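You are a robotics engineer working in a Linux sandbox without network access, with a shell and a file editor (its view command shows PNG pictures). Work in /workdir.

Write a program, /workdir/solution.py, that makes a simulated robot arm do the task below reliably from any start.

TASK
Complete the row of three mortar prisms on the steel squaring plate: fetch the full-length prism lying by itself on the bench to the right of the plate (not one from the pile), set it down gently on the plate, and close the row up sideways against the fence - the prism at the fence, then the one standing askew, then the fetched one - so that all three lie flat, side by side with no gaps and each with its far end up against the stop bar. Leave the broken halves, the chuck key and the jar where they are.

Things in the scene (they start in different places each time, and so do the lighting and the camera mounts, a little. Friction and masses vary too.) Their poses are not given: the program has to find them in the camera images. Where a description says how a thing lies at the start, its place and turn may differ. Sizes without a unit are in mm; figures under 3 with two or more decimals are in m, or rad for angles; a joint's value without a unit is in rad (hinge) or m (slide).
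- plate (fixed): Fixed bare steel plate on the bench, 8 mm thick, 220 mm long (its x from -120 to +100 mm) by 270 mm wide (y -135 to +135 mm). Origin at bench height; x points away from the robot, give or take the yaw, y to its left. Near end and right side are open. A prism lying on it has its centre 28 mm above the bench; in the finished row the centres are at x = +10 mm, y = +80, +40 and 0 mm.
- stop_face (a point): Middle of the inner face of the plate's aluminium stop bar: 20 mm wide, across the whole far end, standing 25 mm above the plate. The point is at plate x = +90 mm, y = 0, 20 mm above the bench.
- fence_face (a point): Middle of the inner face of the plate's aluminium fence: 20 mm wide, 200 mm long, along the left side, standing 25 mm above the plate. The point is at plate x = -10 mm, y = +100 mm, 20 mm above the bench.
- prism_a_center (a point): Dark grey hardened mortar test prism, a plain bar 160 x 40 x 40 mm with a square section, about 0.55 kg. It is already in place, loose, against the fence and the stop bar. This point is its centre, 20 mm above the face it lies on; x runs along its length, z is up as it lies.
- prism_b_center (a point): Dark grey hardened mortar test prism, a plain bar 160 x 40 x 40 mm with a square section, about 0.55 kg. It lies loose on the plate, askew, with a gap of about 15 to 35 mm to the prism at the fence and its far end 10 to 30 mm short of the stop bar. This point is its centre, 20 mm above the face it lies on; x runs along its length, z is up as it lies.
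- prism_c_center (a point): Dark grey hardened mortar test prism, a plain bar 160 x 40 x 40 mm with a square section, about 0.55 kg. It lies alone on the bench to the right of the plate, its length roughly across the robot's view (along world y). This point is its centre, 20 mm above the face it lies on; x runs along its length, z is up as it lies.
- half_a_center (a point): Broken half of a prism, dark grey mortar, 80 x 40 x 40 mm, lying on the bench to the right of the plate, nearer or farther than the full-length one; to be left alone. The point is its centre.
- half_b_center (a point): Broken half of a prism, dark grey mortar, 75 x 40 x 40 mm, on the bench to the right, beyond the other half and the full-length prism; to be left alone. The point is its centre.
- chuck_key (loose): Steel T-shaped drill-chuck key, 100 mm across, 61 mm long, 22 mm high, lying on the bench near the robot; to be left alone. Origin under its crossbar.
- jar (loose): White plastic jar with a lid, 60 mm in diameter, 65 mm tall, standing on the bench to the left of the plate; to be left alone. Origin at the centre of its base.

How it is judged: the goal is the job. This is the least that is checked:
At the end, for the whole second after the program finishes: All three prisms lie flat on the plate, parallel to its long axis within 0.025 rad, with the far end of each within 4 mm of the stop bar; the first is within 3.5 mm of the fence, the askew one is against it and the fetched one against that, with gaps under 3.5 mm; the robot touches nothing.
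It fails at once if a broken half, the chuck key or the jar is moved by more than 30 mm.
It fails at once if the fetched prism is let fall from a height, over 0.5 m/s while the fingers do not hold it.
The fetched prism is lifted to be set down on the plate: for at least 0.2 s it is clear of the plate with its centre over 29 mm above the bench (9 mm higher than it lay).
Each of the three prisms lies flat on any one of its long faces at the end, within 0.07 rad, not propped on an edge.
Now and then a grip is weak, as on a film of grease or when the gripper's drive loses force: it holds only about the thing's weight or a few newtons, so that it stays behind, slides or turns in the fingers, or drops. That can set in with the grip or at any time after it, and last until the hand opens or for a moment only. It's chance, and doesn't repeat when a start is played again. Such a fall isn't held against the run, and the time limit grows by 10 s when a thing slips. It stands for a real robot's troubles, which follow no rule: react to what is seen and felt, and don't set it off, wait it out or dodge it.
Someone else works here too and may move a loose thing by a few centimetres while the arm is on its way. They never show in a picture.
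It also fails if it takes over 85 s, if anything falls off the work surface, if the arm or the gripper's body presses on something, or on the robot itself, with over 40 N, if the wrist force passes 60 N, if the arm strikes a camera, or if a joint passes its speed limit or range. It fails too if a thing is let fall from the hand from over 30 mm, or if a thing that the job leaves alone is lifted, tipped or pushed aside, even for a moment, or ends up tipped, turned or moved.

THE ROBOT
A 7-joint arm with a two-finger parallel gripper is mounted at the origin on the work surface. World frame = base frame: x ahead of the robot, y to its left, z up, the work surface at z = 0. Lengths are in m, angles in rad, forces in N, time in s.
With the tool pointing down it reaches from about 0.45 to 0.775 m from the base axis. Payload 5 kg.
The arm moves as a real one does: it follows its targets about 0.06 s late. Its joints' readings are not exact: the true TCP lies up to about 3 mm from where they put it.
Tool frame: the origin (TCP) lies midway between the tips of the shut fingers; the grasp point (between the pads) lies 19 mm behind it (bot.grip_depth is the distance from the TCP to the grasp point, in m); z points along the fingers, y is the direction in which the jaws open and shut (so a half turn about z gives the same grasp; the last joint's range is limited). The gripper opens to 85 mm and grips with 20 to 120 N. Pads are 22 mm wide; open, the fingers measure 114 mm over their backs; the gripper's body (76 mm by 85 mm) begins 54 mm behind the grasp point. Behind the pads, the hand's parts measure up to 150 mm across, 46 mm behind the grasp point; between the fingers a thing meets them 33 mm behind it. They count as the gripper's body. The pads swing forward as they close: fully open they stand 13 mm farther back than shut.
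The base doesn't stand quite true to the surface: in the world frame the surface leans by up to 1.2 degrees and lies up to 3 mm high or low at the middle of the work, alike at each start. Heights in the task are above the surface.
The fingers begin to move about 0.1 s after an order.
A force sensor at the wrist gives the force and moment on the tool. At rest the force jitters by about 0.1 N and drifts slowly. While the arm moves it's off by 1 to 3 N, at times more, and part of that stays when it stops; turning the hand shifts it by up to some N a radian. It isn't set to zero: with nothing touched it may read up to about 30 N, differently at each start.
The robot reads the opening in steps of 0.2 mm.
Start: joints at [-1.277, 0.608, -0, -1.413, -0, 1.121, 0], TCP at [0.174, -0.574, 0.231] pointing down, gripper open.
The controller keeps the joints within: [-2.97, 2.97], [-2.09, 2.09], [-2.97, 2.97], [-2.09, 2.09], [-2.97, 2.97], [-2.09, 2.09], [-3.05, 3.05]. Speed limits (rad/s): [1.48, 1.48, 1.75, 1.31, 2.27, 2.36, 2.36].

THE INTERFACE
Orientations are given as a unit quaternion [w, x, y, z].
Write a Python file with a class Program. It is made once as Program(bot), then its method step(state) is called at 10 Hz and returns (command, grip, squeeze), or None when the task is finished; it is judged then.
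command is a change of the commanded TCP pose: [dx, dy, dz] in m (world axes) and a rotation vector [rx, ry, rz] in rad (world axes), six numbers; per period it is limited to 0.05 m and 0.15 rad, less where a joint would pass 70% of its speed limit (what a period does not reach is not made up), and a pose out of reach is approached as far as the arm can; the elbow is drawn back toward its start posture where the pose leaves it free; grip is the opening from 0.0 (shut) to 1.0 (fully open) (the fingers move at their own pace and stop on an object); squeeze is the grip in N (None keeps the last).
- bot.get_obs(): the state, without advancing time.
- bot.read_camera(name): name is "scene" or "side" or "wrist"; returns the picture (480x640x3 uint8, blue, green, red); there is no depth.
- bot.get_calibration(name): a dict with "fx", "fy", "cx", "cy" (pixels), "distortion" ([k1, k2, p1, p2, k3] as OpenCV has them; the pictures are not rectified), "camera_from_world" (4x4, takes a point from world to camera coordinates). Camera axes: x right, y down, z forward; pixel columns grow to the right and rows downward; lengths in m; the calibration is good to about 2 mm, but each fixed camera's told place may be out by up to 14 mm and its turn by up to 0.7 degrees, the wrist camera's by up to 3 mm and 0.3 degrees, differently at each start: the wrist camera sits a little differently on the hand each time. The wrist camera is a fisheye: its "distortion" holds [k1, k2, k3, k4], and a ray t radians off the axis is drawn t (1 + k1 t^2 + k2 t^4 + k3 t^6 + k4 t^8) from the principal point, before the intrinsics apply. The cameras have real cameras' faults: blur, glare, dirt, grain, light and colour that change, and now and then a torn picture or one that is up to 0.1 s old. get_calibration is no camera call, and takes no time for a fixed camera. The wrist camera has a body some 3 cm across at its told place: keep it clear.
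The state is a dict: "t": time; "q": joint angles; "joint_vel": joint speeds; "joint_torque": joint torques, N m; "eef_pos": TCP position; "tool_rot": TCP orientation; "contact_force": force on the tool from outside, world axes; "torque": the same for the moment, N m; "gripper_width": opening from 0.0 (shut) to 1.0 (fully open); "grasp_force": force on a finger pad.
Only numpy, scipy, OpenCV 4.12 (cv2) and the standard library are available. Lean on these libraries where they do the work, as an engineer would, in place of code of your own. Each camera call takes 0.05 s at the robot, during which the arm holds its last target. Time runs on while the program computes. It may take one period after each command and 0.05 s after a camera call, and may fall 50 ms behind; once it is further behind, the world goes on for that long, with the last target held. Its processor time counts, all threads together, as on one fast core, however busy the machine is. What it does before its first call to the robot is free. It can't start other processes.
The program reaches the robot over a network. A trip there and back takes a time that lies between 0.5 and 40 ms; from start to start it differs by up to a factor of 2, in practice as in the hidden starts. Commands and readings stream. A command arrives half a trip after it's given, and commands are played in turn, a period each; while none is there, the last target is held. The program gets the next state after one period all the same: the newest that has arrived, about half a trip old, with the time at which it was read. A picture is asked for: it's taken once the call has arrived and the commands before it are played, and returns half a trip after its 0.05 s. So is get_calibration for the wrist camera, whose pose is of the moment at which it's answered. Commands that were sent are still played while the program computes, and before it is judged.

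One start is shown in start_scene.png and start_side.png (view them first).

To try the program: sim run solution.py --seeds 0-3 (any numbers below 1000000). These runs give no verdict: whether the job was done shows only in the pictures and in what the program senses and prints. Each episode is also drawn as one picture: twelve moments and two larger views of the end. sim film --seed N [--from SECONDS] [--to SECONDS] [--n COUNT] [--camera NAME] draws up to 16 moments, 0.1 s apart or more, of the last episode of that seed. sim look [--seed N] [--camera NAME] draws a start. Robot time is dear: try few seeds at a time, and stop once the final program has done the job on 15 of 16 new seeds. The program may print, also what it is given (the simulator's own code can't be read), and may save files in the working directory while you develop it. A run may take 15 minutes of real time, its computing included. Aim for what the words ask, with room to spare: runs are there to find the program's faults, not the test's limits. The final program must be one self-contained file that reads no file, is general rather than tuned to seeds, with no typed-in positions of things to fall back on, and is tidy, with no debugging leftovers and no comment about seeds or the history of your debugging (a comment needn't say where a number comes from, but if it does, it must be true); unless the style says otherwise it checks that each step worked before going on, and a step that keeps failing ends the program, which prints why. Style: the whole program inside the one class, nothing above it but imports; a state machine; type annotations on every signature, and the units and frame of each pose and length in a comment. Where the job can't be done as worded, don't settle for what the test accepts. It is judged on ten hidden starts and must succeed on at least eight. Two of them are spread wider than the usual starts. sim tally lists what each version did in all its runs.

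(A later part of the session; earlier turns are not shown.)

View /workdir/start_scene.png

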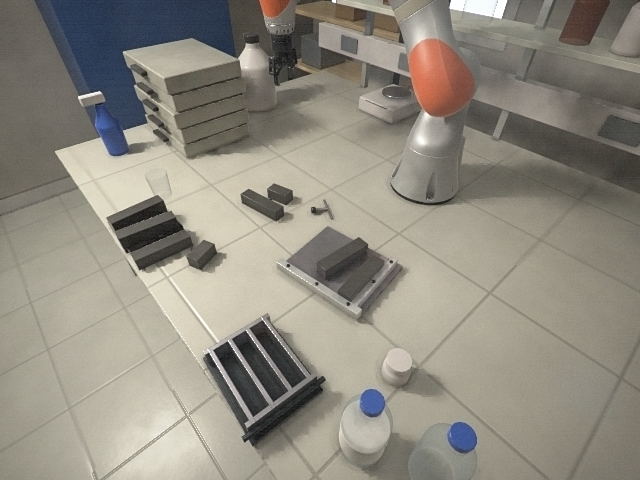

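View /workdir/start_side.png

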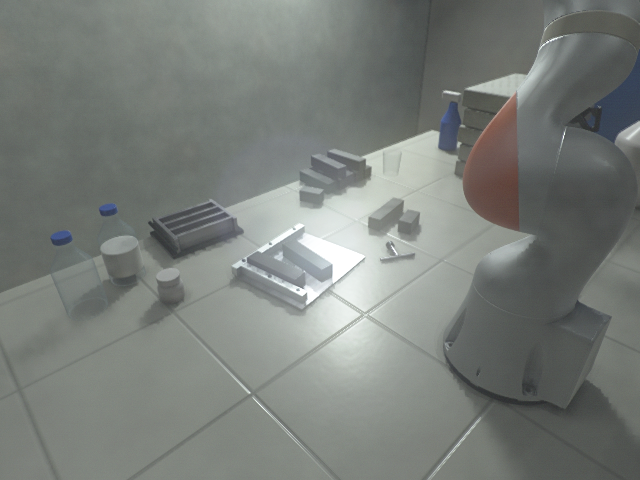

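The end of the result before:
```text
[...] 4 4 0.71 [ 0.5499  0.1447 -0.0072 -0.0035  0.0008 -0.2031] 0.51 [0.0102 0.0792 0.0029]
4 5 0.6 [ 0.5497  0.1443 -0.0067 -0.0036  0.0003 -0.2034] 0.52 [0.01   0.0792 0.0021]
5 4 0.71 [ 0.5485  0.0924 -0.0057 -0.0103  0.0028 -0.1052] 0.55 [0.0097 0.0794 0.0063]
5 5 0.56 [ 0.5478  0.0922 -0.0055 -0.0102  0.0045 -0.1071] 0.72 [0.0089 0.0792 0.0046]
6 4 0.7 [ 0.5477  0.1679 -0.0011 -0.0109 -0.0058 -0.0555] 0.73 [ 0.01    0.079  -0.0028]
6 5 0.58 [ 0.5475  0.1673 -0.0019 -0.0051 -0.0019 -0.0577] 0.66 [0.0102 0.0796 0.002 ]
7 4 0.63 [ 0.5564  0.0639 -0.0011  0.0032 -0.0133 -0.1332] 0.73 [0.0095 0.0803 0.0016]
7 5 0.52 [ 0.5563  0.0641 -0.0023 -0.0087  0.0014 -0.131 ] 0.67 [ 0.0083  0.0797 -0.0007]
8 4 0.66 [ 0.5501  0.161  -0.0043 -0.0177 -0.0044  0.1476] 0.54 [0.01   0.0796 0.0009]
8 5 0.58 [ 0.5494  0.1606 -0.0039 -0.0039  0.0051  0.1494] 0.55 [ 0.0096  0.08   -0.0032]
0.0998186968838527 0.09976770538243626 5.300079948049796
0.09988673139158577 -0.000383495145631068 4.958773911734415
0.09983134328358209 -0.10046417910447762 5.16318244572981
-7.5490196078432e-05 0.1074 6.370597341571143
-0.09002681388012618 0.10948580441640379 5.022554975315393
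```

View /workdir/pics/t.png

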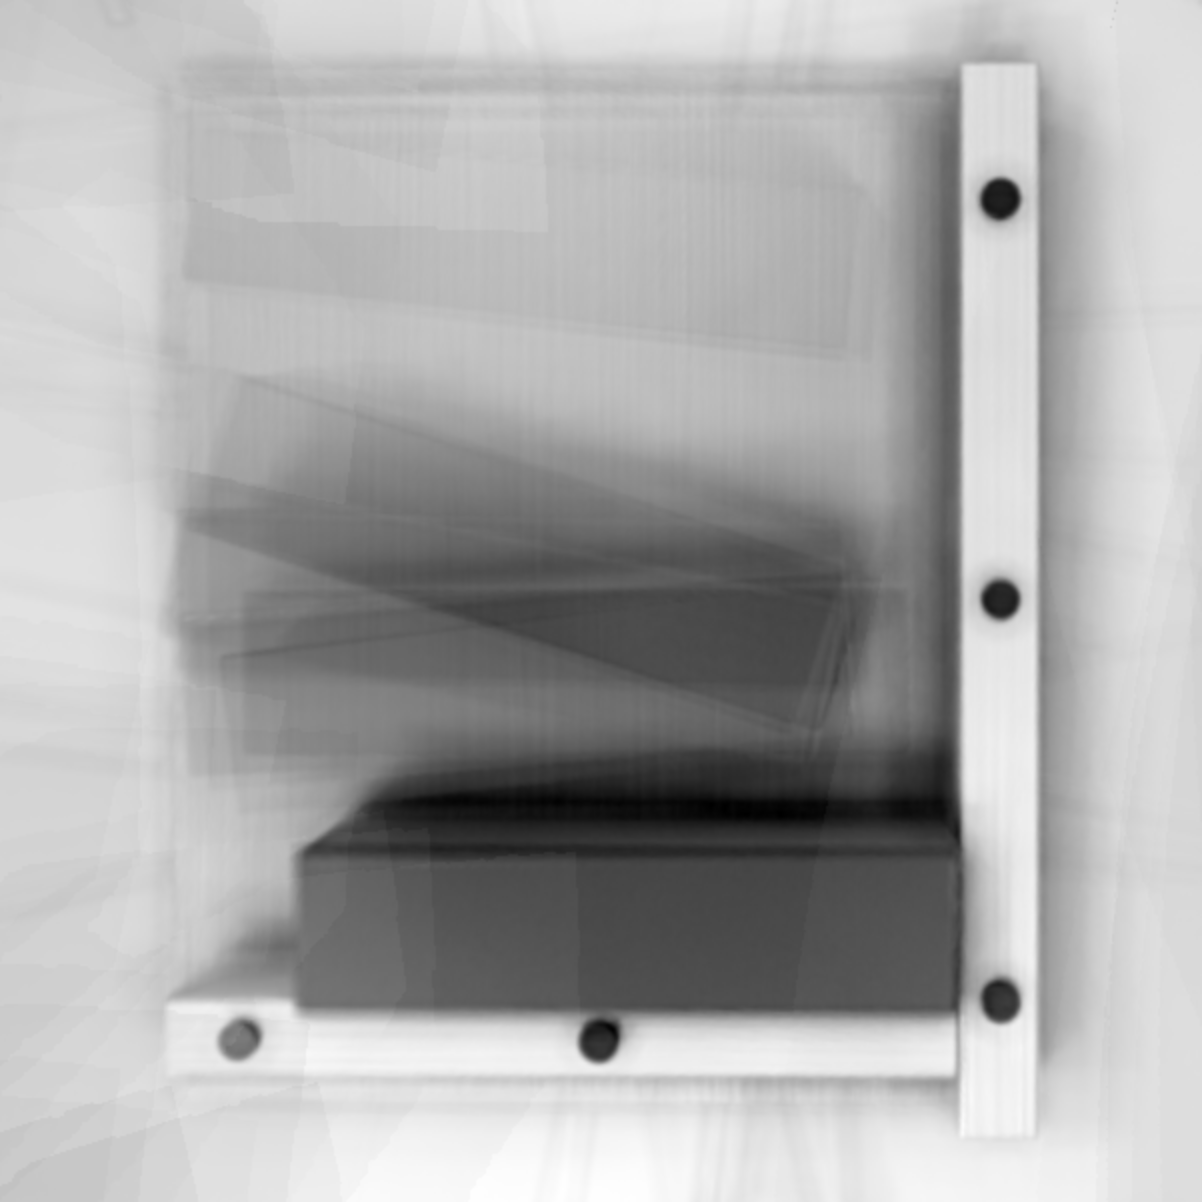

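```bash
cd /workdir; cat > solution.py <<'E'
from typing import Any, Generator, Optional, Sequence

import cv2
import numpy as np
from scipy.spatial.transform import Rotation


class Program:
    """Completes the row of three mortar prisms on the squaring plate.

    A state machine: each state is a generator that yields one command per period and returns
    the name of the next state. Every push and set-down is checked with the wrist camera in
    "inspect", which also decides what is still to be done.

    Lengths are in m, angles in rad, forces in N, times in s. A pose is a 4x4 matrix that takes
    a body's points to the world frame unless said otherwise. Body frames:
      plate: origin at bench height, x toward the stop bar, y toward the fence, z up;
      prism: origin in the middle of the face it lies on, x along its length, z up;
      tool:  origin at the TCP, z along the fingers, y along the jaws, x toward the camera.
    """

    # Solids as boxes [low corner, high corner], m, each in its own body frame.
    PRISM = np.array([[[-0.08, -0.02, 0.0], [0.08, 0.02, 0.04]]])
    PLATE = np.array([[[-0.12, -0.135, 0.0], [0.10, 0.135, 0.008]],     # base
                      [[0.09, -0.135, 0.008], [0.11, 0.135, 0.033]],    # stop bar
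                      [[-0.11, 0.10, 0.008], [0.09, 0.12, 0.033]]])     # fence
    SHUT_HAND = np.array([[[-0.10, -0.08, -0.10], [0.025, 0.08, 0.0]]])  # hides a held prism
    PLATE_TOP = 0.008               # m, plate z
    ROW_X = 0.010                   # m, plate x of the centres in the finished row
    ROW_Y = (0.08, 0.04, 0.0)       # m, plate y of those centres

    # Outlines for the coarse search: (axis it runs along, offset across, middle, length, z),
    # m, body frame.
    PLATE_LINES = ((1, 0.09, 0.0, 0.27, 0.033), (1, 0.11, 0.0, 0.27, 0.033),
                   (0, 0.10, -0.01, 0.20, 0.033), (0, 0.12, -0.01, 0.20, 0.033),
                   (0, -0.135, -0.015, 0.21, 0.008), (1, -0.12, 0.0, 0.27, 0.008))
    PRISM_LINES = ((0, 0.02, -0.04, 0.08, 0.04), (0, -0.02, -0.04, 0.08, 0.04),
                   (0, 0.02, 0.04, 0.08, 0.04), (0, -0.02, 0.04, 0.08, 0.04),
                   (1, 0.08, 0.0, 0.04, 0.04), (1, -0.08, 0.0, 0.04, 0.04))

    # How freely a fit may change a pose: x, y, z in m, then turns about them in rad, body frame.
    ON_BENCH = np.array([0.02, 0.02, 0.005, 0.015, 0.015, 0.1])
    ON_PLATE = np.array([0.02, 0.02, 0.0003, 0.002, 0.002, 0.1])
    IN_HAND = np.array([0.02, 0.003, 0.02, 0.01, 0.1, 0.02])

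    # The open hand as the wrist camera sees it, pixels of the raw picture.
    HAND_OUTLINE = np.array([[0, 480], [0, 395], [25, 355], [85, 350], [150, 295], [198, 295],
                             [205, 370], [190, 405], [205, 420], [225, 408], [390, 408],
                             [410, 420], [425, 405], [412, 370], [412, 295], [462, 295],
                             [520, 350], [590, 355], [640, 415], [640, 480]], np.int32)
    # The pinhole camera into which the fisheye pictures are redrawn, pixels.
    FLAT_K = np.array([[420.0, 0.0, 440.0], [0.0, 420.0, 320.0], [0.0, 0.0, 1.0]])
    FLAT_SIZE = (880, 640)

    PERIOD = 0.1                    # s
    FULL_OPENING = 0.085            # m between the pads
    PAD_HALF_WIDTH = 0.011          # m, tool x
    OPEN_SETBACK = 0.013            # m, tool z, by which the open tips stand behind the TCP
    TRAVEL_SPEED = 0.28             # m/s
    TURN_SPEED = 1.15               # rad/s
    CREEP_SPEED = 0.006             # m/s, where a hard contact is expected
    CLEAR_HEIGHT = 0.085            # m above the bench at which the TCP passes over things
    JAM_FORCE = 18.0                # N, well above the friction of sliding prisms
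    BUMP_FORCE = 10.0               # N, where no contact is expected
    ROW_TOLERANCE = 0.002           # m, plate x and y
    YAW_TOLERANCE = 0.012           # rad, about plate z
    LAST_PUSH_TIME = 74.0           # s, after which another push would not fit in
    MAX_VISITS = {"survey": 4, "inspect": 16, "close_side": 5, "close_ends": 4,
                  "search": 5, "aim": 7, "grasp": 5, "carry": 5, "set_down": 4}

    def __init__(self, bot: Any) -> None:
        self.bot = bot
        self._prepare_camera(bot.get_calibration("wrist"))
        self.state: dict = bot.get_obs()
        self.target = self._tool()                  # commanded tool pose, world
        self.opening = self.FULL_OPENING            # m, commanded
        self.squeeze = 60.0                         # N
        self.image = np.empty(0, np.float32)        # newest picture: flat, log of brightness
        self.camera = np.eye(4)                     # camera from world for that picture
        self.plate = np.eye(4)                      # plate pose, world
        self.row: list[np.ndarray] = []             # prism poses, plate frame, fence first
        self.loose: Optional[np.ndarray] = None     # pose of the prism to fetch, world
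        self.held = np.eye(4)                       # its pose while gripped, tool frame
        self.delivered = False                      # it has been brought to the plate
        self.visits = dict.fromkeys(self.MAX_VISITS, 0)
        self.trouble = ""                           # what went wrong last
        self.action = self._enter("survey")

    # ------------------------------------------------------------------ state machine

    def step(self, state: dict) -> Optional[tuple[np.ndarray, float, float]]:
        self.state = state
        while self.action is not None:
            try:
                return next(self.action), self.opening / self.FULL_OPENING, self.squeeze
            except StopIteration as finished:
                self.action = self._enter(finished.value)
        return None

    def _enter(self, name: str) -> Optional[Generator]:
        """Starts the named state, or gives up if that one has been tried too often."""
        if name == "end":
            return None
        if name in self.visits:
            self.visits[name] += 1
            if self.visits[name] > self.MAX_VISITS[name]:
                self.trouble = f"'{name}' keeps failing ({self.trouble})"
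                name = "give_up"
        return getattr(self, "_state_" + name)()

    def _retry(self, name: str, trouble: str) -> str:
        """Reports a step that did not work and passes on the state that deals with it."""
        self.trouble = trouble
        print(f"{self.state['t']:.1f} s: {trouble}")
        return name

    def _state_survey(self) -> Generator:
        """Looks over the arm's reach from high up for the plate and the lone prism."""
        # Tool x, y, m, world: ahead of the robot, then to either side of that.
        x, y = ((0.50, -0.07), (0.52, 0.12), (0.58, 0.05), (0.50, -0.2))[self.visits["survey"] - 1]
        yield from self._travel([self._tool_pose(self._pose(x, y, 0.40))])
        self._take_picture()
        guesses = self._propose(self._pose(x + 0.05, y), self.PLATE_LINES,
                                np.arange(-0.7, 0.71, 0.035), 0.32, 0.003, 2)
        quality, plate = max((self._fit_plate(pose, []) for _, pose in guesses),
                             key=lambda fit: fit[0])
        if quality < 0.38:
            return self._retry("survey", "the plate is not in sight")
        self.plate = plate
        self.loose = self._find_loose(self._right_of_plate(), 0.26)
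        return "inspect"

    def _state_inspect(self) -> Generator:
        """Measures the row on the plate and chooses the next job."""
        needed = 3 if self.delivered else 2
        # Viewpoints: x, y, z, m, plate frame. A different one moves glare and shadows.
        for view in ((-0.03, 0.03, 0.22), (-0.04, -0.03, 0.25), (-0.02, 0.07, 0.27)):
            yield from self._rise_and_travel(self._tool_pose(self._on_plate(*view)))
            self._take_picture()
            if self._measure_row() and len(self.row) >= needed:
                break
        else:
            if self.delivered and len(self.row) == 2:
                self.delivered = False
                return self._retry("search", "the fetched prism is not on the plate")
            return self._retry("survey", "the prisms on the plate cannot be made out")

        places = np.array([(p[0, 3], p[1, 3], self._yaw(p)) for p in self.row])
        short = self.ROW_X - places[:, 0]                           # m from the stop bar
        apart = np.array(self.ROW_Y[:len(places)]) - places[:, 1]   # m from the place in the row
        turned = np.abs(places[:, 2])
        if len(places) == 2:
            ready = apart.max() < 0.006 and turned.max() < 0.05
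            return ("search" if self.loose is None else "aim") if ready else "close_side"
        self.delivered = True
        if turned[2] > 0.6 or places[2, 0] < -0.05:
            self.loose, self.delivered = self.plate @ self.row[2], False
            return self._retry("aim", "the fetched prism lies too badly to be pushed home")
        self.trouble = (f"row open by {1000 * apart.max():.1f} mm, {1000 * short.max():.1f} mm "
                        f"short of the stop bar, turned by {turned.max():.3f} rad")
        if apart.max() > self.ROW_TOLERANCE or turned.max() > self.YAW_TOLERANCE:
            job = "close_side"
        elif short.max() > self.ROW_TOLERANCE:
            job = "close_ends"
        else:
            print(f"Done: {self.trouble}")
            return "end"
        if self.state["t"] > self.LAST_PUSH_TIME:
            self.trouble = f"no time left ({self.trouble})"
            return "give_up"
        return job

    def _state_close_side(self) -> Generator:
        """Pushes the outermost prism toward the fence with both open fingers, which squares it."""
        lean = 0.12                     # rad; the tips lead, so the push is low and tips nothing
        prism = self.row[-1]
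        x = min(prism[0, 3], self.ROW_X)            # m, plate frame, as are the y below
        yaw = self._yaw(prism)
        flank = prism[1, 3] - (0.02 + 0.06 * abs(np.sin(yaw))) / np.cos(yaw)
        closed = self.ROW_Y[len(self.row) - 1] - 0.02

        def pusher(y: float, z: float) -> np.ndarray:
            """Tool pose with the tips' leading edges at y, z (m, plate frame)."""
            return (self._tool_pose(self._on_plate(x, y, z, -np.pi / 2), -lean)
                    @ self._pose(self.PAD_HALF_WIDTH, 0.0, self.OPEN_SETBACK))

        start, height = flank - 0.012, self.PLATE_TOP + 0.011
        yield from self._push(pusher(start, self.CLEAR_HEIGHT), pusher(start, height),
                              pusher(closed, height))
        return "inspect"

    def _state_close_ends(self) -> Generator:
        """Pushes two neighbouring prisms up to the stop bar, one finger on each."""
        lean = 0.35                     # rad; the wrist stays out where the arm can reach
        pair = self.row[:2] if self.row[0][0, 3] < self.ROW_X - self.ROW_TOLERANCE else self.row[1:]
        y = (pair[0][1, 3] + pair[1][1, 3]) / 2     # m, plate frame, as are the x below

        def pusher(x: float, z: float) -> np.ndarray:
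            """Tool pose with the middle of the pads' leading edges at x, z (m, plate frame)."""
            return (self._tool_pose(self._on_plate(x, y, z), lean)
                    @ self._pose(-self.PAD_HALF_WIDTH, 0.0, 0.022))

        start, height = min(p[0, 3] for p in pair) - 0.08 - 0.012, self.PLATE_TOP + 0.04
        self.opening = 0.028
        yield from self._push(pusher(start, self.CLEAR_HEIGHT + 0.02), pusher(start, height),
                              pusher(self.ROW_X - 0.08, height))
        return "inspect"

    def _state_search(self) -> Generator:
        """Looks for the lone prism on the bench to the right of the plate."""
        # Offsets of the viewpoint, m, world x and y.
        for dx, dy in ((-0.04, 0.05), (0.04, -0.08), (-0.09, -0.04)):
            centre = self._pose(dx, dy) @ self._right_of_plate()
            yield from self._rise_and_travel(self._tool_pose(self._pose(z=0.33) @ centre))
            self._take_picture()
            self.loose = self._find_loose(centre, 0.26)
            if self.loose is not None:
                return "aim"
        return self._retry("inspect", "the lone prism is not in sight")

    def _state_aim(self) -> Generator:
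        """Hovers over the lone prism until a close look finds it where it was expected."""
        for _ in range(3):
            expected = self.loose
            hover = self._tool_pose(self._level(expected) @ self._pose(-0.015, 0.0, 0.11))
            yield from self._rise_and_travel(hover)
            self._take_picture()
            self.loose = self._find_loose(self._level(expected), 0.07)
            if self.loose is None:
                break
            if np.linalg.norm(self.loose[:2, 3] - expected[:2, 3]) < 0.012:
                return "grasp"
        return self._retry("search", "the lone prism is not where it was seen")

    def _state_grasp(self) -> Generator:
        """Takes the lone prism by its middle and checks that it comes up with the hand."""
        prism = self._level(self.loose)
        self.opening = 0.064
        yield from self._travel([self._tool_pose(prism @ self._pose(z=0.052))], 0.15)
        if (yield from self._probe(self._tool_pose(prism @ self._pose(z=0.008)), 0.05,
                                   self.BUMP_FORCE)):
            return self._retry("aim", "a finger met something beside the prism")
        self.opening, self.squeeze = 0.0, 80.0
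        yield from self._await_fingers()
        if not self._is_gripping():
            yield from self._release()
            return self._retry("aim", "the fingers have no hold on the prism")
        self.held = np.linalg.inv(self._tool()) @ prism
        self.held[1, 3] = 0.0
        self._measure_held()
        gripped, resting = self.held, self.target
        yield from self._travel([self._pose(z=0.02) @ resting], 0.08)
        seen = self._is_gripping() and self._measure_held()
        if not seen or self._parting(gripped, self.held) > 0.004:
            yield from self._probe(resting, 0.015, self.BUMP_FORCE)
            yield from self._release()
            return self._retry("aim", "the prism slipped as it was lifted")
        return "carry"

    def _state_carry(self) -> Generator:
        """Brings the prism, clear of the halves and the key, over its place on the plate."""
        height = 0.065                  # m, its underside above the bench
        above = self._landing(height)
        lifted = self.target.copy()
        lifted[2, 3] = above[2, 3]
        if not (yield from self._travel([lifted, above], 0.2, carrying=True)):
            yield from self._release()
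            self.loose = None
            return self._retry("inspect", "the prism dropped on the way")
        return "set_down"

    def _state_set_down(self) -> Generator:
        """Lowers the prism until the plate bears it, and lets go."""
        gripped = self.held
        steady = self._measure_held() and self._parting(gripped, self.held) < 0.004
        if steady:
            yield from self._travel([self._landing(self.PLATE_TOP + 0.018)], 0.12)
            steady = self._measure_held() and self._parting(gripped, self.held) < 0.004
        touched = steady and (yield from self._probe(self._landing(self.PLATE_TOP + 0.006), 0.03,
                                                     self.BUMP_FORCE))
        if not touched:
            touched = yield from self._probe(self._landing(self.PLATE_TOP - 0.008),
                                             self.CREEP_SPEED if steady else 0.015, self.BUMP_FORCE)
        yield from self._release()
        self.delivered, self.loose = True, None
        return "inspect"

    def _state_give_up(self) -> Generator:
        """Gets clear of everything and says why the job is left."""
        print(f"Stopped: {self.trouble}")
        yield from self._rise_and_travel(self._pose(z=0.08) @ self.target)
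        return "end"

    # ------------------------------------------------------------------ motion and touch

    def _command(self, pose: np.ndarray) -> np.ndarray:
        """The command that moves the target to a tool pose (world)."""
        turn = Rotation.from_matrix(pose[:3, :3] @ self.target[:3, :3].T).as_rotvec()
        shift = pose[:3, 3] - self.target[:3, 3]
        self.target = pose
        return np.concatenate([shift, turn])

    def _wait(self, periods: int) -> Generator:
        for _ in range(periods):
            yield np.zeros(6)

    def _sweep(self, poses: Sequence[np.ndarray], speed: float) -> list[np.ndarray]:
        """Tool poses (world), one a period, through the given ones with rounded corners."""
        origin = Rotation.from_matrix(self.target[:3, :3])
        knots = np.array([[*p[:3, 3], *(Rotation.from_matrix(p[:3, :3]) * origin.inv()).as_rotvec()]
                          for p in (self.target, *poses)])
        legs = np.diff(knots, axis=0)
        times = np.maximum(np.linalg.norm(legs[:, :3], axis=1) / speed,
                           np.linalg.norm(legs[:, 3:], axis=1) / self.TURN_SPEED) + 1e-6
        times = np.concatenate([[0.0], np.cumsum(times)])
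        count = int(np.ceil(times[-1] / self.PERIOD))
        ramp = min(4, count)            # periods spent speeding up and slowing down
        samples = np.arange(2 - ramp, count + ramp) * times[-1] / count
        path = np.array([np.convolve(np.interp(samples, times, k), np.ones(ramp) / ramp, "valid")
                         for k in knots.T]).T
        return [self._offset(point) @ self._offset([0, 0, 0, *origin.as_rotvec()])
                for point in path]

    def _travel(self, poses: Sequence[np.ndarray], speed: float = TRAVEL_SPEED,
                carrying: bool = False) -> Generator:
        """Moves through free space and comes to rest. Returns False if the load is lost."""
        for _ in range(3):
            for pose in self._sweep(poses, speed):
                if carrying and not self._is_gripping():
                    return False
                yield self._command(pose)
            yield from self._wait(2)
            # The controller drops what the joints' speed limits cut off, so make that up.
            if self._parting(self._tool(), poses[-1]) < 0.002:
                break
            yield from self._wait(1)
            self.target, poses = self._tool(), poses[-1:]
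        return True

    def _rise_and_travel(self, pose: np.ndarray) -> Generator:
        """Goes straight up clear of all things, then to a tool pose (world) with the hand open."""
        clear = self.target.copy()
        clear[2, 3] = self.plate[2, 3] + self.CLEAR_HEIGHT + 0.015
        path = [clear, pose] if self.target[2, 3] < clear[2, 3] - 0.01 else [pose]
        if len(path) == 2 and self.opening < self.FULL_OPENING:
            yield from (self._command(p) for p in self._sweep([path.pop(0)], self.TRAVEL_SPEED))
        self.opening = self.FULL_OPENING
        yield from self._travel(path)

    def _probe(self, pose: np.ndarray, speed: float, limit: float,
               unloaded: Optional[np.ndarray] = None) -> Generator:
        """Moves straight to a tool pose (world); returns True if `limit` N stop it on the way.

        `unloaded` is the force reading (N, world) without contact, by default the present one.
        """
        unloaded = self._force() if unloaded is None else unloaded
        way = pose[:3, 3] - self.target[:3, 3]
        length = np.linalg.norm(way) + 1e-9
        count = int(np.ceil(length / (speed * self.PERIOD)))
        for left in range(count - 1, -1, -1):
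            if (unloaded - self._force()) @ way / length > limit:
                return True
            yield self._command(self._pose(*(-way * left / count)) @ pose)
        return False

    def _push(self, above: np.ndarray, start: np.ndarray, home: np.ndarray) -> Generator:
        """Comes down at `start` and pushes until the prisms jam, which is expected at `home`.

        All three are tool poses, world.
        """
        yield from self._travel([above])
        if (yield from self._probe(start, 0.07, self.BUMP_FORCE)):
            self._retry("inspect", "a finger met something on its way down")
            return
        yield from self._wait(2)
        unloaded = self._force()
        way = home[:3, 3] - start[:3, 3]
        ahead = way / np.linalg.norm(way)
        # Each leg: where it ends, m past `home`, and its speed, m/s.
        for end, speed in ((-0.018, 0.04), (-0.007, 0.02), (0.008, self.CREEP_SPEED)):
            goal = self._pose(*(ahead * end)) @ home
            if (goal[:3, 3] - self.target[:3, 3]) @ ahead > 0 and (
                    yield from self._probe(goal, speed, self.JAM_FORCE, unloaded)):
                break
        else:
            self._retry("inspect", "the push met no firm stop")
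        for _ in range(3):
            yield self._command(self._pose(*(-0.004 * ahead)) @ self.target)

    def _await_fingers(self) -> Generator:
        """Holds still until the fingers have stopped moving."""
        yield from self._wait(3)
        for _ in range(15):
            before = self._gap()
            yield from self._wait(1)
            if abs(self._gap() - before) < 0.0005:
                break

    def _release(self) -> Generator:
        self.opening = 0.058
        yield from self._await_fingers()

    def _tool(self) -> np.ndarray:
        """The measured tool pose, world."""
        turn = Rotation.from_quat(self.state["tool_rot"], scalar_first=True)
        return self._offset([*self.state["eef_pos"], *turn.as_rotvec()])

    def _force(self) -> np.ndarray:
        """The wrist force, N, world axes, with the sensor's unknown offset."""
        return np.array(self.state["contact_force"])

    def _gap(self) -> float:
        """The measured distance between the pads, m."""
        return self.state["gripper_width"] * self.FULL_OPENING

    def _is_gripping(self) -> bool:
        return abs(self._gap() - 0.04) < 0.005

    # ------------------------------------------------------------------ places

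    def _on_plate(self, x: float, y: float, z: float, yaw: float = 0.0) -> np.ndarray:
        """A level pose (world) at x, y, z (m) and yaw (rad) in the plate frame."""
        return self._pose(*self.plate[:3, 3], self._yaw(self.plate)) @ self._pose(x, y, z, yaw)

    def _right_of_plate(self) -> np.ndarray:
        """The middle of the bench area (world) in which the lone prism is sought."""
        return self._pose(*(self.plate[:3, 3] + [0.0, -0.36, 0.0]))

    def _landing(self, height: float) -> np.ndarray:
        """Tool pose (world) with the held prism beside the row, its underside at plate z (m)."""
        # The fingers need 30 mm beside the row, and the far end stays 10 mm from the stop bar.
        y = self.row[1][1, 3] - 0.04 - 0.032
        return self._on_plate(self.ROW_X - 0.01, y, height) @ np.linalg.inv(self.held)

    def _level(self, prism: np.ndarray) -> np.ndarray:
        """A prism's pose (world) without tilt, its x toward the end the camera is to be over."""
        yaw = (self._yaw(prism) + 2.4) % np.pi - 2.4
        return self._pose(*prism[:3, 3], yaw)

    def _tool_pose(self, pose: np.ndarray, lean: float = 0.0) -> np.ndarray:
        """The tool pointing down at a level pose (world), the wrist leaning (rad) toward its x."""
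        return pose @ self._offset([0, 0, 0, 0, lean, 0]) @ np.diag([1.0, -1.0, -1.0, 1.0])

    @staticmethod
    def _pose(x: float = 0.0, y: float = 0.0, z: float = 0.0, yaw: float = 0.0) -> np.ndarray:
        """A shift (m) and a turn about z (rad) as a matrix."""
        c, s = np.cos(yaw), np.sin(yaw)
        return np.array([[c, -s, 0, x], [s, c, 0, y], [0, 0, 1, z], [0, 0, 0, 1.0]])

    @staticmethod
    def _offset(vector: Sequence[float]) -> np.ndarray:
        """A shift (m) and a rotation vector (rad) as a matrix."""
        pose = np.eye(4)
        pose[:3, :3] = Rotation.from_rotvec(vector[3:]).as_matrix()
        pose[:3, 3] = vector[:3]
        return pose

    @staticmethod
    def _yaw(pose: np.ndarray) -> float:
        return float(np.arctan2(pose[1, 0], pose[0, 0]))

    @staticmethod
    def _apply(pose: np.ndarray, points: np.ndarray) -> np.ndarray:
        return points @ pose[:3, :3].T + pose[:3, 3]

    def _parting(self, first: np.ndarray, second: np.ndarray) -> float:
        """How far (m) the corners of a prism-sized body differ between two poses."""
        corners = self.PRISM[0]
        return float(np.linalg.norm(self._apply(first, corners) - self._apply(second, corners),
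                                    axis=1).max())

    # ------------------------------------------------------------------ finding things

    def _fit_plate(self, guess: np.ndarray, row: list[np.ndarray]) -> tuple[float, np.ndarray]:
        """Fit quality and plate pose (world), given the prisms that hide it (plate frame)."""
        row = row or [self._pose(self.ROW_X, self.ROW_Y[0], self.PLATE_TOP)]
        for search in ({0: 0.006, 1: 0.006, 5: 0.04}, {}):
            quality, guess = self._fit(self.PLATE, guess, [(self.PRISM, guess @ p) for p in row],
                                       self.ON_BENCH, search)
        return quality, guess

    def _measure_row(self) -> bool:
        """Updates the plate and the prisms on it from the picture; False if that fails."""
        quality, plate = self._fit_plate(self.plate, [])
        self.row = []
        if quality < 0.3:
            return False
        found: list[np.ndarray] = []    # prism poses, world
        search = {0: 0.008, 1: 0.008, 5: 0.04}
        for score, guess in self._propose(plate @ self._pose(z=self.PLATE_TOP), self.PRISM_LINES,
                                          np.arange(-1.55, 1.56, 0.05), 0.15, 0.002, 6, dark=True):
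            if score < 0.4 or len(found) == 3 or any(self._overlap(guess, p) for p in found):
                continue
            others = [(self.PLATE, plate)] + [(self.PRISM, p) for p in found]
            quality, pose = self._fit(self.PRISM, guess, others, self.ON_PLATE, search)
            if quality > 0.3 and score + quality > 0.9:
                found.append(pose)
        row = [np.linalg.inv(plate) @ p for p in found]
        _, self.plate = self._fit_plate(plate, row)
        for i, guess in enumerate(row):
            others = [(self.PLATE, self.plate)] + [(self.PRISM, p) for p in found[:i] + found[i + 1:]]
            _, found[i] = self._fit(self.PRISM, self.plate @ guess, others, self.ON_PLATE,
                                    {0: 0.004, 1: 0.004, 5: 0.02})
        self.row = sorted((np.linalg.inv(self.plate) @ p for p in found), key=lambda p: -p[1, 3])
        return True

    def _find_loose(self, centre: np.ndarray, radius: float) -> Optional[np.ndarray]:
        """Pose (world) of a whole prism within reach and `radius` m of `centre`, not in the row."""
        row = [self.plate @ p for p in self.row[:2]]
        best, best_pose = 1.1, None
        for score, guess in self._propose(centre, self.PRISM_LINES, np.arange(0, np.pi, 0.05),
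                                          radius, 0.002, 4, dark=True):
            on_plate = (np.linalg.inv(self.plate) @ guess)[1, 3] > -0.135
            if (np.linalg.norm(guess[:2, 3]) > 0.78 or (on_plate and not row)
                    or any(self._overlap(guess, p) for p in row)):
                continue
            quality, pose = self._fit(self.PRISM, guess, [], self.ON_BENCH,
                                      {0: 0.008, 1: 0.008, 5: 0.04})
            if score + quality > best:
                best, best_pose = score + quality, pose
        return best_pose

    def _measure_held(self) -> bool:
        """Takes a picture and updates the prism's pose in the hand; False if it is not seen."""
        self._take_picture()
        tool = self._tool()
        quality, pose = self._fit(self.PRISM, tool @ self.held, [(self.SHUT_HAND, tool)],
                                  self.IN_HAND, {0: 0.007, 1: 0.004, 2: 0.01})
        if quality > 0.4:
            self.held = np.linalg.inv(tool) @ pose
        return quality > 0.4

    def _overlap(self, first: np.ndarray, second: np.ndarray) -> bool:
        """Whether two prism poses (same frame) claim the same ground."""
        boxes = [((1000 * p[0, 3], 1000 * p[1, 3]), (150, 30), np.degrees(self._yaw(p)))
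                 for p in (first, second)]      # mm and degrees, a little smaller than a prism
        return cv2.rotatedRectangleIntersection(*boxes)[0] != cv2.INTERSECT_NONE

    # ------------------------------------------------------------------ pictures

    def _prepare_camera(self, calibration: dict) -> None:
        """Sets up the fisheye correction and the mask of pixels that show the scene."""
        k = np.array([[calibration["fx"], 0, calibration["cx"]],
                      [0, calibration["fy"], calibration["cy"]], [0, 0, 1]])
        self.maps = cv2.fisheye.initUndistortRectifyMap(
            k, np.array(calibration["distortion"], float), np.eye(3), self.FLAT_K, self.FLAT_SIZE,
            cv2.CV_32FC1)
        mask = cv2.fillPoly(np.ones((480, 640), np.uint8), [self.HAND_OUTLINE], 0)
        self.clear = cv2.erode(cv2.remap(mask, *self.maps, cv2.INTER_NEAREST), np.ones((7, 7)))

    def _take_picture(self) -> None:
        grey = cv2.cvtColor(self.bot.read_camera("wrist"), cv2.COLOR_BGR2GRAY)
        self.camera = np.array(self.bot.get_calibration("wrist")["camera_from_world"])
        self.image = cv2.remap(np.log(grey.astype(np.float32) + 15), *self.maps, cv2.INTER_LINEAR,
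                               borderMode=cv2.BORDER_REPLICATE)

    def _project(self, pose: np.ndarray, points: np.ndarray) -> np.ndarray:
        """Pixels in the flat picture of points (m, body frame) of a body at a pose (world)."""
        rays = self._apply(self.camera @ pose, points) @ self.FLAT_K.T
        return rays[..., :2] / rays[..., 2:]

    def _top_view(self, image: np.ndarray, plane: np.ndarray, size: int, cell: float) -> np.ndarray:
        """Redraws a flat picture on the xy plane of a pose (world), `cell` m to a pixel."""
        corner = -cell * (size // 2)
        homography = ((self.FLAT_K @ (self.camera @ plane)[:3])[:, [0, 1, 3]]
                      @ np.array([[cell, 0, corner], [0, cell, corner], [0, 0, 1]]))
        return cv2.warpPerspective(image, homography, (size, size),
                                   flags=cv2.INTER_LINEAR | cv2.WARP_INVERSE_MAP)

    def _propose(self, centre: np.ndarray, lines: tuple, yaws: np.ndarray, radius: float,
                 cell: float, count: int, dark: bool = False) -> list[tuple[float, np.ndarray]]:
        """Scores and poses (world), best first, at which an outline lies on edges in the picture.

        It tries `yaws` (rad) within `radius` m of `centre` (world), in steps of `cell` m.
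        With `dark`, the inside is to be plain and darker than its surroundings, as a prism's is.
        """
        size = 2 * int((radius + max(abs(line[1]) for line in lines)) / cell) + 1
        metres = (np.arange(size) - size // 2) * cell
        outside = np.hypot(*np.meshgrid(metres, metres)) > radius
        soft = cv2.GaussianBlur(self.image, (0, 0), 1.2)
        peaks = []
        for yaw in yaws:
            score = np.zeros((size, size), np.float32)
            for height in {line[4] for line in lines}:
                plane = centre @ self._pose(z=height, yaw=yaw)
                top = self._top_view(soft, plane, size, cell)
                valid = self._top_view(self.clear, plane, size, cell).astype(np.float32)
                edges = []
                for axis, window in enumerate(((9, 1), (1, 9))):
                    slope = cv2.Sobel(top, cv2.CV_32F, axis, 1 - axis, scale=0.25) * valid
                    slope = np.abs(cv2.blur(slope.clip(-0.15, 0.15), window))
                    edges.append(slope / (slope + 0.05))
                for axis, offset, middle, length, z in lines:
                    if z == height:
                        span = round(length / cell) | 1
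                        support = cv2.blur(edges[axis], (1, span) if axis else (span, 1))
                        shift = (-round(offset / cell), -round(middle / cell))
                        score += np.roll(support, shift, (axis, 1 - axis)) / len(lines)
            if dark:
                inside = (round(0.15 / cell) | 1, round(0.03 / cell) | 1)
                around = cv2.blur(top * valid, (101, 101)) / (cv2.blur(valid, (101, 101)) + 1e-3)
                darker = cv2.blur((around - top) * valid, inside).clip(-0.4, 0.3)
                score += 0.5 * (darker - cv2.blur(edges[0] + edges[1], inside))
            score[outside] = -1
            for _ in range(count):
                _, best, _, (i, j) = cv2.minMaxLoc(score)
                peaks.append((best, centre @ self._pose(yaw=yaw) @ self._pose(metres[i], metres[j])))
                cv2.ellipse(score, (i, j), (int(0.06 / cell), int(0.025 / cell)), 0, 0, 360, -1, -1)
        kept: list[tuple[float, np.ndarray]] = []
        for best, pose in sorted(peaks, key=lambda peak: -peak[0]):
            if len(kept) < count and all(np.linalg.norm(pose[:3, 3] - p[:3, 3]) > 0.025
                                         for _, p in kept):
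                kept.append((best, pose))
        return kept

    def _visible_edges(self, boxes: np.ndarray, pose: np.ndarray, others: list) -> np.ndarray:
        """Short pieces of a body's edges (n x 2 x 3, m, body frame) that the camera can see.

        `others` holds the boxes and poses (world) of bodies that may hide it.
        """
        pieces = []
        for box in boxes:
            for axis in np.flatnonzero(box[1] - box[0] > 0.01):
                low, high = box[:, axis]
                cuts = np.linspace(low + 0.002, high - 0.002, max(2, round((high - low) / 0.022)) + 1)
                for a in box[:, (axis + 1) % 3]:
                    for b in box[:, (axis + 2) % 3]:
                        points = np.roll([(cut, a, b) for cut in cuts], axis, 1)
                        pieces.append(np.stack([points[:-1], points[1:]], 1))
        pieces = np.concatenate(pieces)
        pixels = self._project(pose, pieces).astype(np.float32)
        seen = cv2.remap(self.clear, pixels, None, cv2.INTER_NEAREST) > 0
        eye = np.linalg.inv(self.camera)[:3, 3]
        for body, body_pose in [(boxes, pose), *others]:
            inverse = np.linalg.inv(body_pose)
            points = self._apply(inverse @ pose, pieces)
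            rays = self._apply(inverse, eye) - points + 1e-9
            skin = 1e-5 if body_pose is pose else 0.001     # m; mere touching hides nothing
            for low, high in body:
                hits = np.array([(low + skin - points) / rays, (high - skin - points) / rays])
                seen &= hits.min(0).max(-1).clip(0) > hits.max(0).min(-1)
        return pieces[seen.all(1) & (np.linalg.norm(pixels[:, 1] - pixels[:, 0], axis=1) > 5)]

    def _edge_profiles(self, pose: np.ndarray, pieces: np.ndarray,
                       reach: int) -> tuple[np.ndarray, np.ndarray, np.ndarray]:
        """Offsets (pixels) across each edge piece, the contrast at each, and how the piece moves
        across itself with the six parts of the pose (pixels per m or rad, body frame)."""
        pixels = self._project(pose, pieces)
        along = pixels[:, 1] - pixels[:, 0]
        across = along[:, ::-1] * [1, -1] / np.linalg.norm(along, axis=1, keepdims=True)
        offsets = np.arange(-reach - 1, reach + 1.1, 0.5)
        points = pixels[:, :1] + np.linspace(0, 1, 12)[:, None] * along[:, None]
        grid = points[:, :, None] + offsets[:, None] * across[:, None, None]
        values = cv2.remap(self.image, grid.reshape(-1, len(offsets), 2).astype(np.float32), None,
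                           cv2.INTER_LINEAR, borderMode=cv2.BORDER_REPLICATE)
        values = values.reshape(len(pieces), 12, -1).mean(1)
        moves = [self._project(pose @ self._offset(nudge), pieces) - pixels
                 for nudge in 1e-4 * np.eye(6)]
        jacobian = (np.mean(moves, axis=2) * across).sum(-1).T / 1e-4
        return offsets[2:-2], np.abs(values[:, 4:] - values[:, :-4]), jacobian

    def _fit(self, boxes: np.ndarray, guess: np.ndarray, others: list, slack: np.ndarray,
             search: dict[int, float]) -> tuple[float, np.ndarray]:
        """Fits a body's edges to the picture; returns a quality (0 to 1) and its pose (world).

        `search` maps parts of the pose (0 to 5) to the range (m or rad) first tried on a grid.
        """
        pose = guess
        pieces = self._visible_edges(boxes, pose, others)
        if search and len(pieces) >= 4:
            offsets, contrast, jacobian = self._edge_profiles(pose, pieces, 30)
            merit = contrast / (contrast + 0.1)
            merit -= 0.5 * cv2.blur(merit, (21, 1))
            axes = [np.arange(-span, span + 1e-9, 0.001 if part < 3 else 0.01)
                    for part, span in search.items()]
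            grid = np.stack(np.meshgrid(*axes), -1).reshape(-1, len(axes))
            bins = np.rint(2 * (grid @ jacobian[:, list(search)].T - offsets[0])).astype(int)
            totals = merit[np.arange(len(pieces)), bins.clip(0, len(offsets) - 1)].sum(1)
            change = np.zeros(6)
            change[list(search)] = grid[totals.argmax()]
            pose = pose @ self._offset(change)
            pieces = self._visible_edges(boxes, pose, others)
        if len(pieces) < 4:
            return 0.0, guess
        for reach in (4, 3, 2):
            offsets, contrast, jacobian = self._edge_profiles(pose, pieces, reach)
            peak = (contrast * np.exp(-0.5 * (offsets / reach) ** 2)).argmax(1)
            mass = contrast ** 2 * (np.abs(offsets - offsets[peak, None]) <= 1.0) + 1e-12
            shifts = mass @ offsets / mass.sum(1)
            strength = contrast[np.arange(len(pieces)), peak]
            strength = strength / (strength + 0.1)
            so_far = np.linalg.inv(guess) @ pose
            so_far = np.array([*so_far[:3, 3], *Rotation.from_matrix(so_far[:3, :3]).as_rotvec()])
            change = np.zeros(6)
            for _ in range(5):          # reweighted so that stray edges count for little
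                weights = strength / np.hypot(0.7, jacobian @ change - shifts)
                change = np.linalg.lstsq(np.vstack([jacobian * weights[:, None], np.diag(1 / slack)]),
                                         np.concatenate([shifts * weights, -so_far / slack]))[0]
            pose = pose @ self._offset(change)
        return float(np.mean(strength * (np.abs(jacobian @ change - shifts) < 1.2))), pose
E
cat > dbg_tail.py <<'E'

import pickle, os, time
np.set_printoptions(precision=4,suppress=True,linewidth=200)
_Base=Program
class Program(_Base):
    def __init__(s,bot):
        s.L=[]; s.shots=[]; s.name=''; s.notes=[]
        class B:
            def __getattr__(b,n): return getattr(bot,n)
            def read_camera(b,n): s.raw=bot.read_camera(n); return s.raw
        super().__init__(B())
    def _take_picture(s):
        super()._take_picture(); s.shots.append(dict(t=s.state['t'],name=s.name,raw=s.raw,camera=s.camera,plate=s.plate,row=list(s.row),held=s.held,loose=s.loose,tool=s._tool(),fits=[],props=[]))
    def _fit(s,boxes,guess,others,slack,search):
        r=super()._fit(boxes,guess,others,slack,search); s.shots[-1]['fits'].append((len(boxes),r[0],r[1])); return r
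    def _propose(s,*a,**k):
        r=super()._propose(*a,**k); s.shots[-1]['props'].append(r); return r
    def _measure_row(s):
        r=super()._measure_row(); s.shots[-1]['result']=(s.plate,list(s.row))
        print('   row',' | '.join('%.1f %.1f %.3f'%(p[0,3]*1e3,p[1,3]*1e3,s._yaw(p)) for p in s.row),' plate',s.plate[:3,3],round(s._yaw(s.plate),3)); return r
    def _measure_held(s,*a):
        r=super()._measure_held(*a); print('   held',r,round(s.shots[-1]['fits'][-1][1],2),s.held[:3,3],'pitch %.3f'%s.held[2,0],'gap %.1f gf %.0f'%(s._gap()*1e3,s.state['grasp_force'])); return r
    def _enter(s,n):
        s.name=n; print('[%.1f %s]'%(s.state['t'],n),end=' '); return super()._enter(n)
    def step(s,st):
        r=super().step(st)
        s.L.append((s.name,st,s.target.copy(),s.opening))
        if r is None or (st['t']>84 and not hasattr(s,'sv')): s.sv=1; s.save()
        return r
    def save(s):
        pickle.dump((s.L,s.shots,s.bot.get_calibration('wrist')),open('data/last.pkl','wb'))
E
cat > go.sh <<'E'
#!/bin/bash
cd /workdir; cat solution.py dbg_tail.py > dbg.py
for s in "$@"; do rm -f data/last.pkl; sim run dbg.py --seeds $s | grep -v '^1 run\|printed:'; [ -f data/last.pkl ] && mv data/last.pkl data/run_$s.pkl; done
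E
chmod +x go.sh; ./go.sh 1
```

```text
seed 1: ran (41.63 s, 1.7 s of it while the program computed)
  peaks (forces smoothed over 0.04 s; joint_speed as a share of its limit): {'wrist_N': 22.63, 'joint_speed': 0.47}
    [0.0 survey] [2.8 inspect]    row 8.9 79.8 0.002 | -21.3 -0.7 0.022  plate [ 0.5835  0.103  -0.0043] 0.23
    [5.0 close_side] [10.9 inspect]    row 8.8 80.4 0.004 | -21.1 41.1 0.011  plate [ 0.5835  0.1031 -0.0045] 0.231
    [13.1 aim] [15.2 grasp]    held True 0.84 [-0.0004 -0.0018  0.0078] pitch -0.001 gap 38.9 gf 81
       held True 0.86 [-0.0002 -0.0018  0.0079] pitch -0.005 gap 38.9 gf 81
    [18.4 carry] [20.7 set_down]    held True 0.72 [-0.0005 -0.0019  0.008 ] pitch 0.002 gap 38.9 gf 81
       held True 0.78 [-0.0002 -0.0021  0.008 ] pitch -0.004 gap 38.9 gf 81
    [23.6 inspect]    row 8.8 80.4 0.004 | -21.3 41.6 0.000 | 1.1 -30.9 0.005  plate [ 0.5836  0.1026 -0.0046] 0.23
    [25.1 close_side] [30.7 inspect]    row 8.8 80.5 0.004 | -21.2 39.8 -0.004 | 0.8 -0.6 -0.005  plate [ 0.5836  0.103  -0.0044] 0.231
    [32.9 close_ends] [38.5 inspect]    row 9.1 80.5 0.005 | 9.7 41.5 -0.006 | 9.7 -0.9 -0.008  plate [ 0.5835  0.1025 -0.0045] 0.231
    Done: row open by 0.9 mm, 0.9 mm short of the stop bar, turned by 0.008 rad
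    [40.0 end] 
seed 1 drawn, picture: /workdir/pics/film_11_1.png
```

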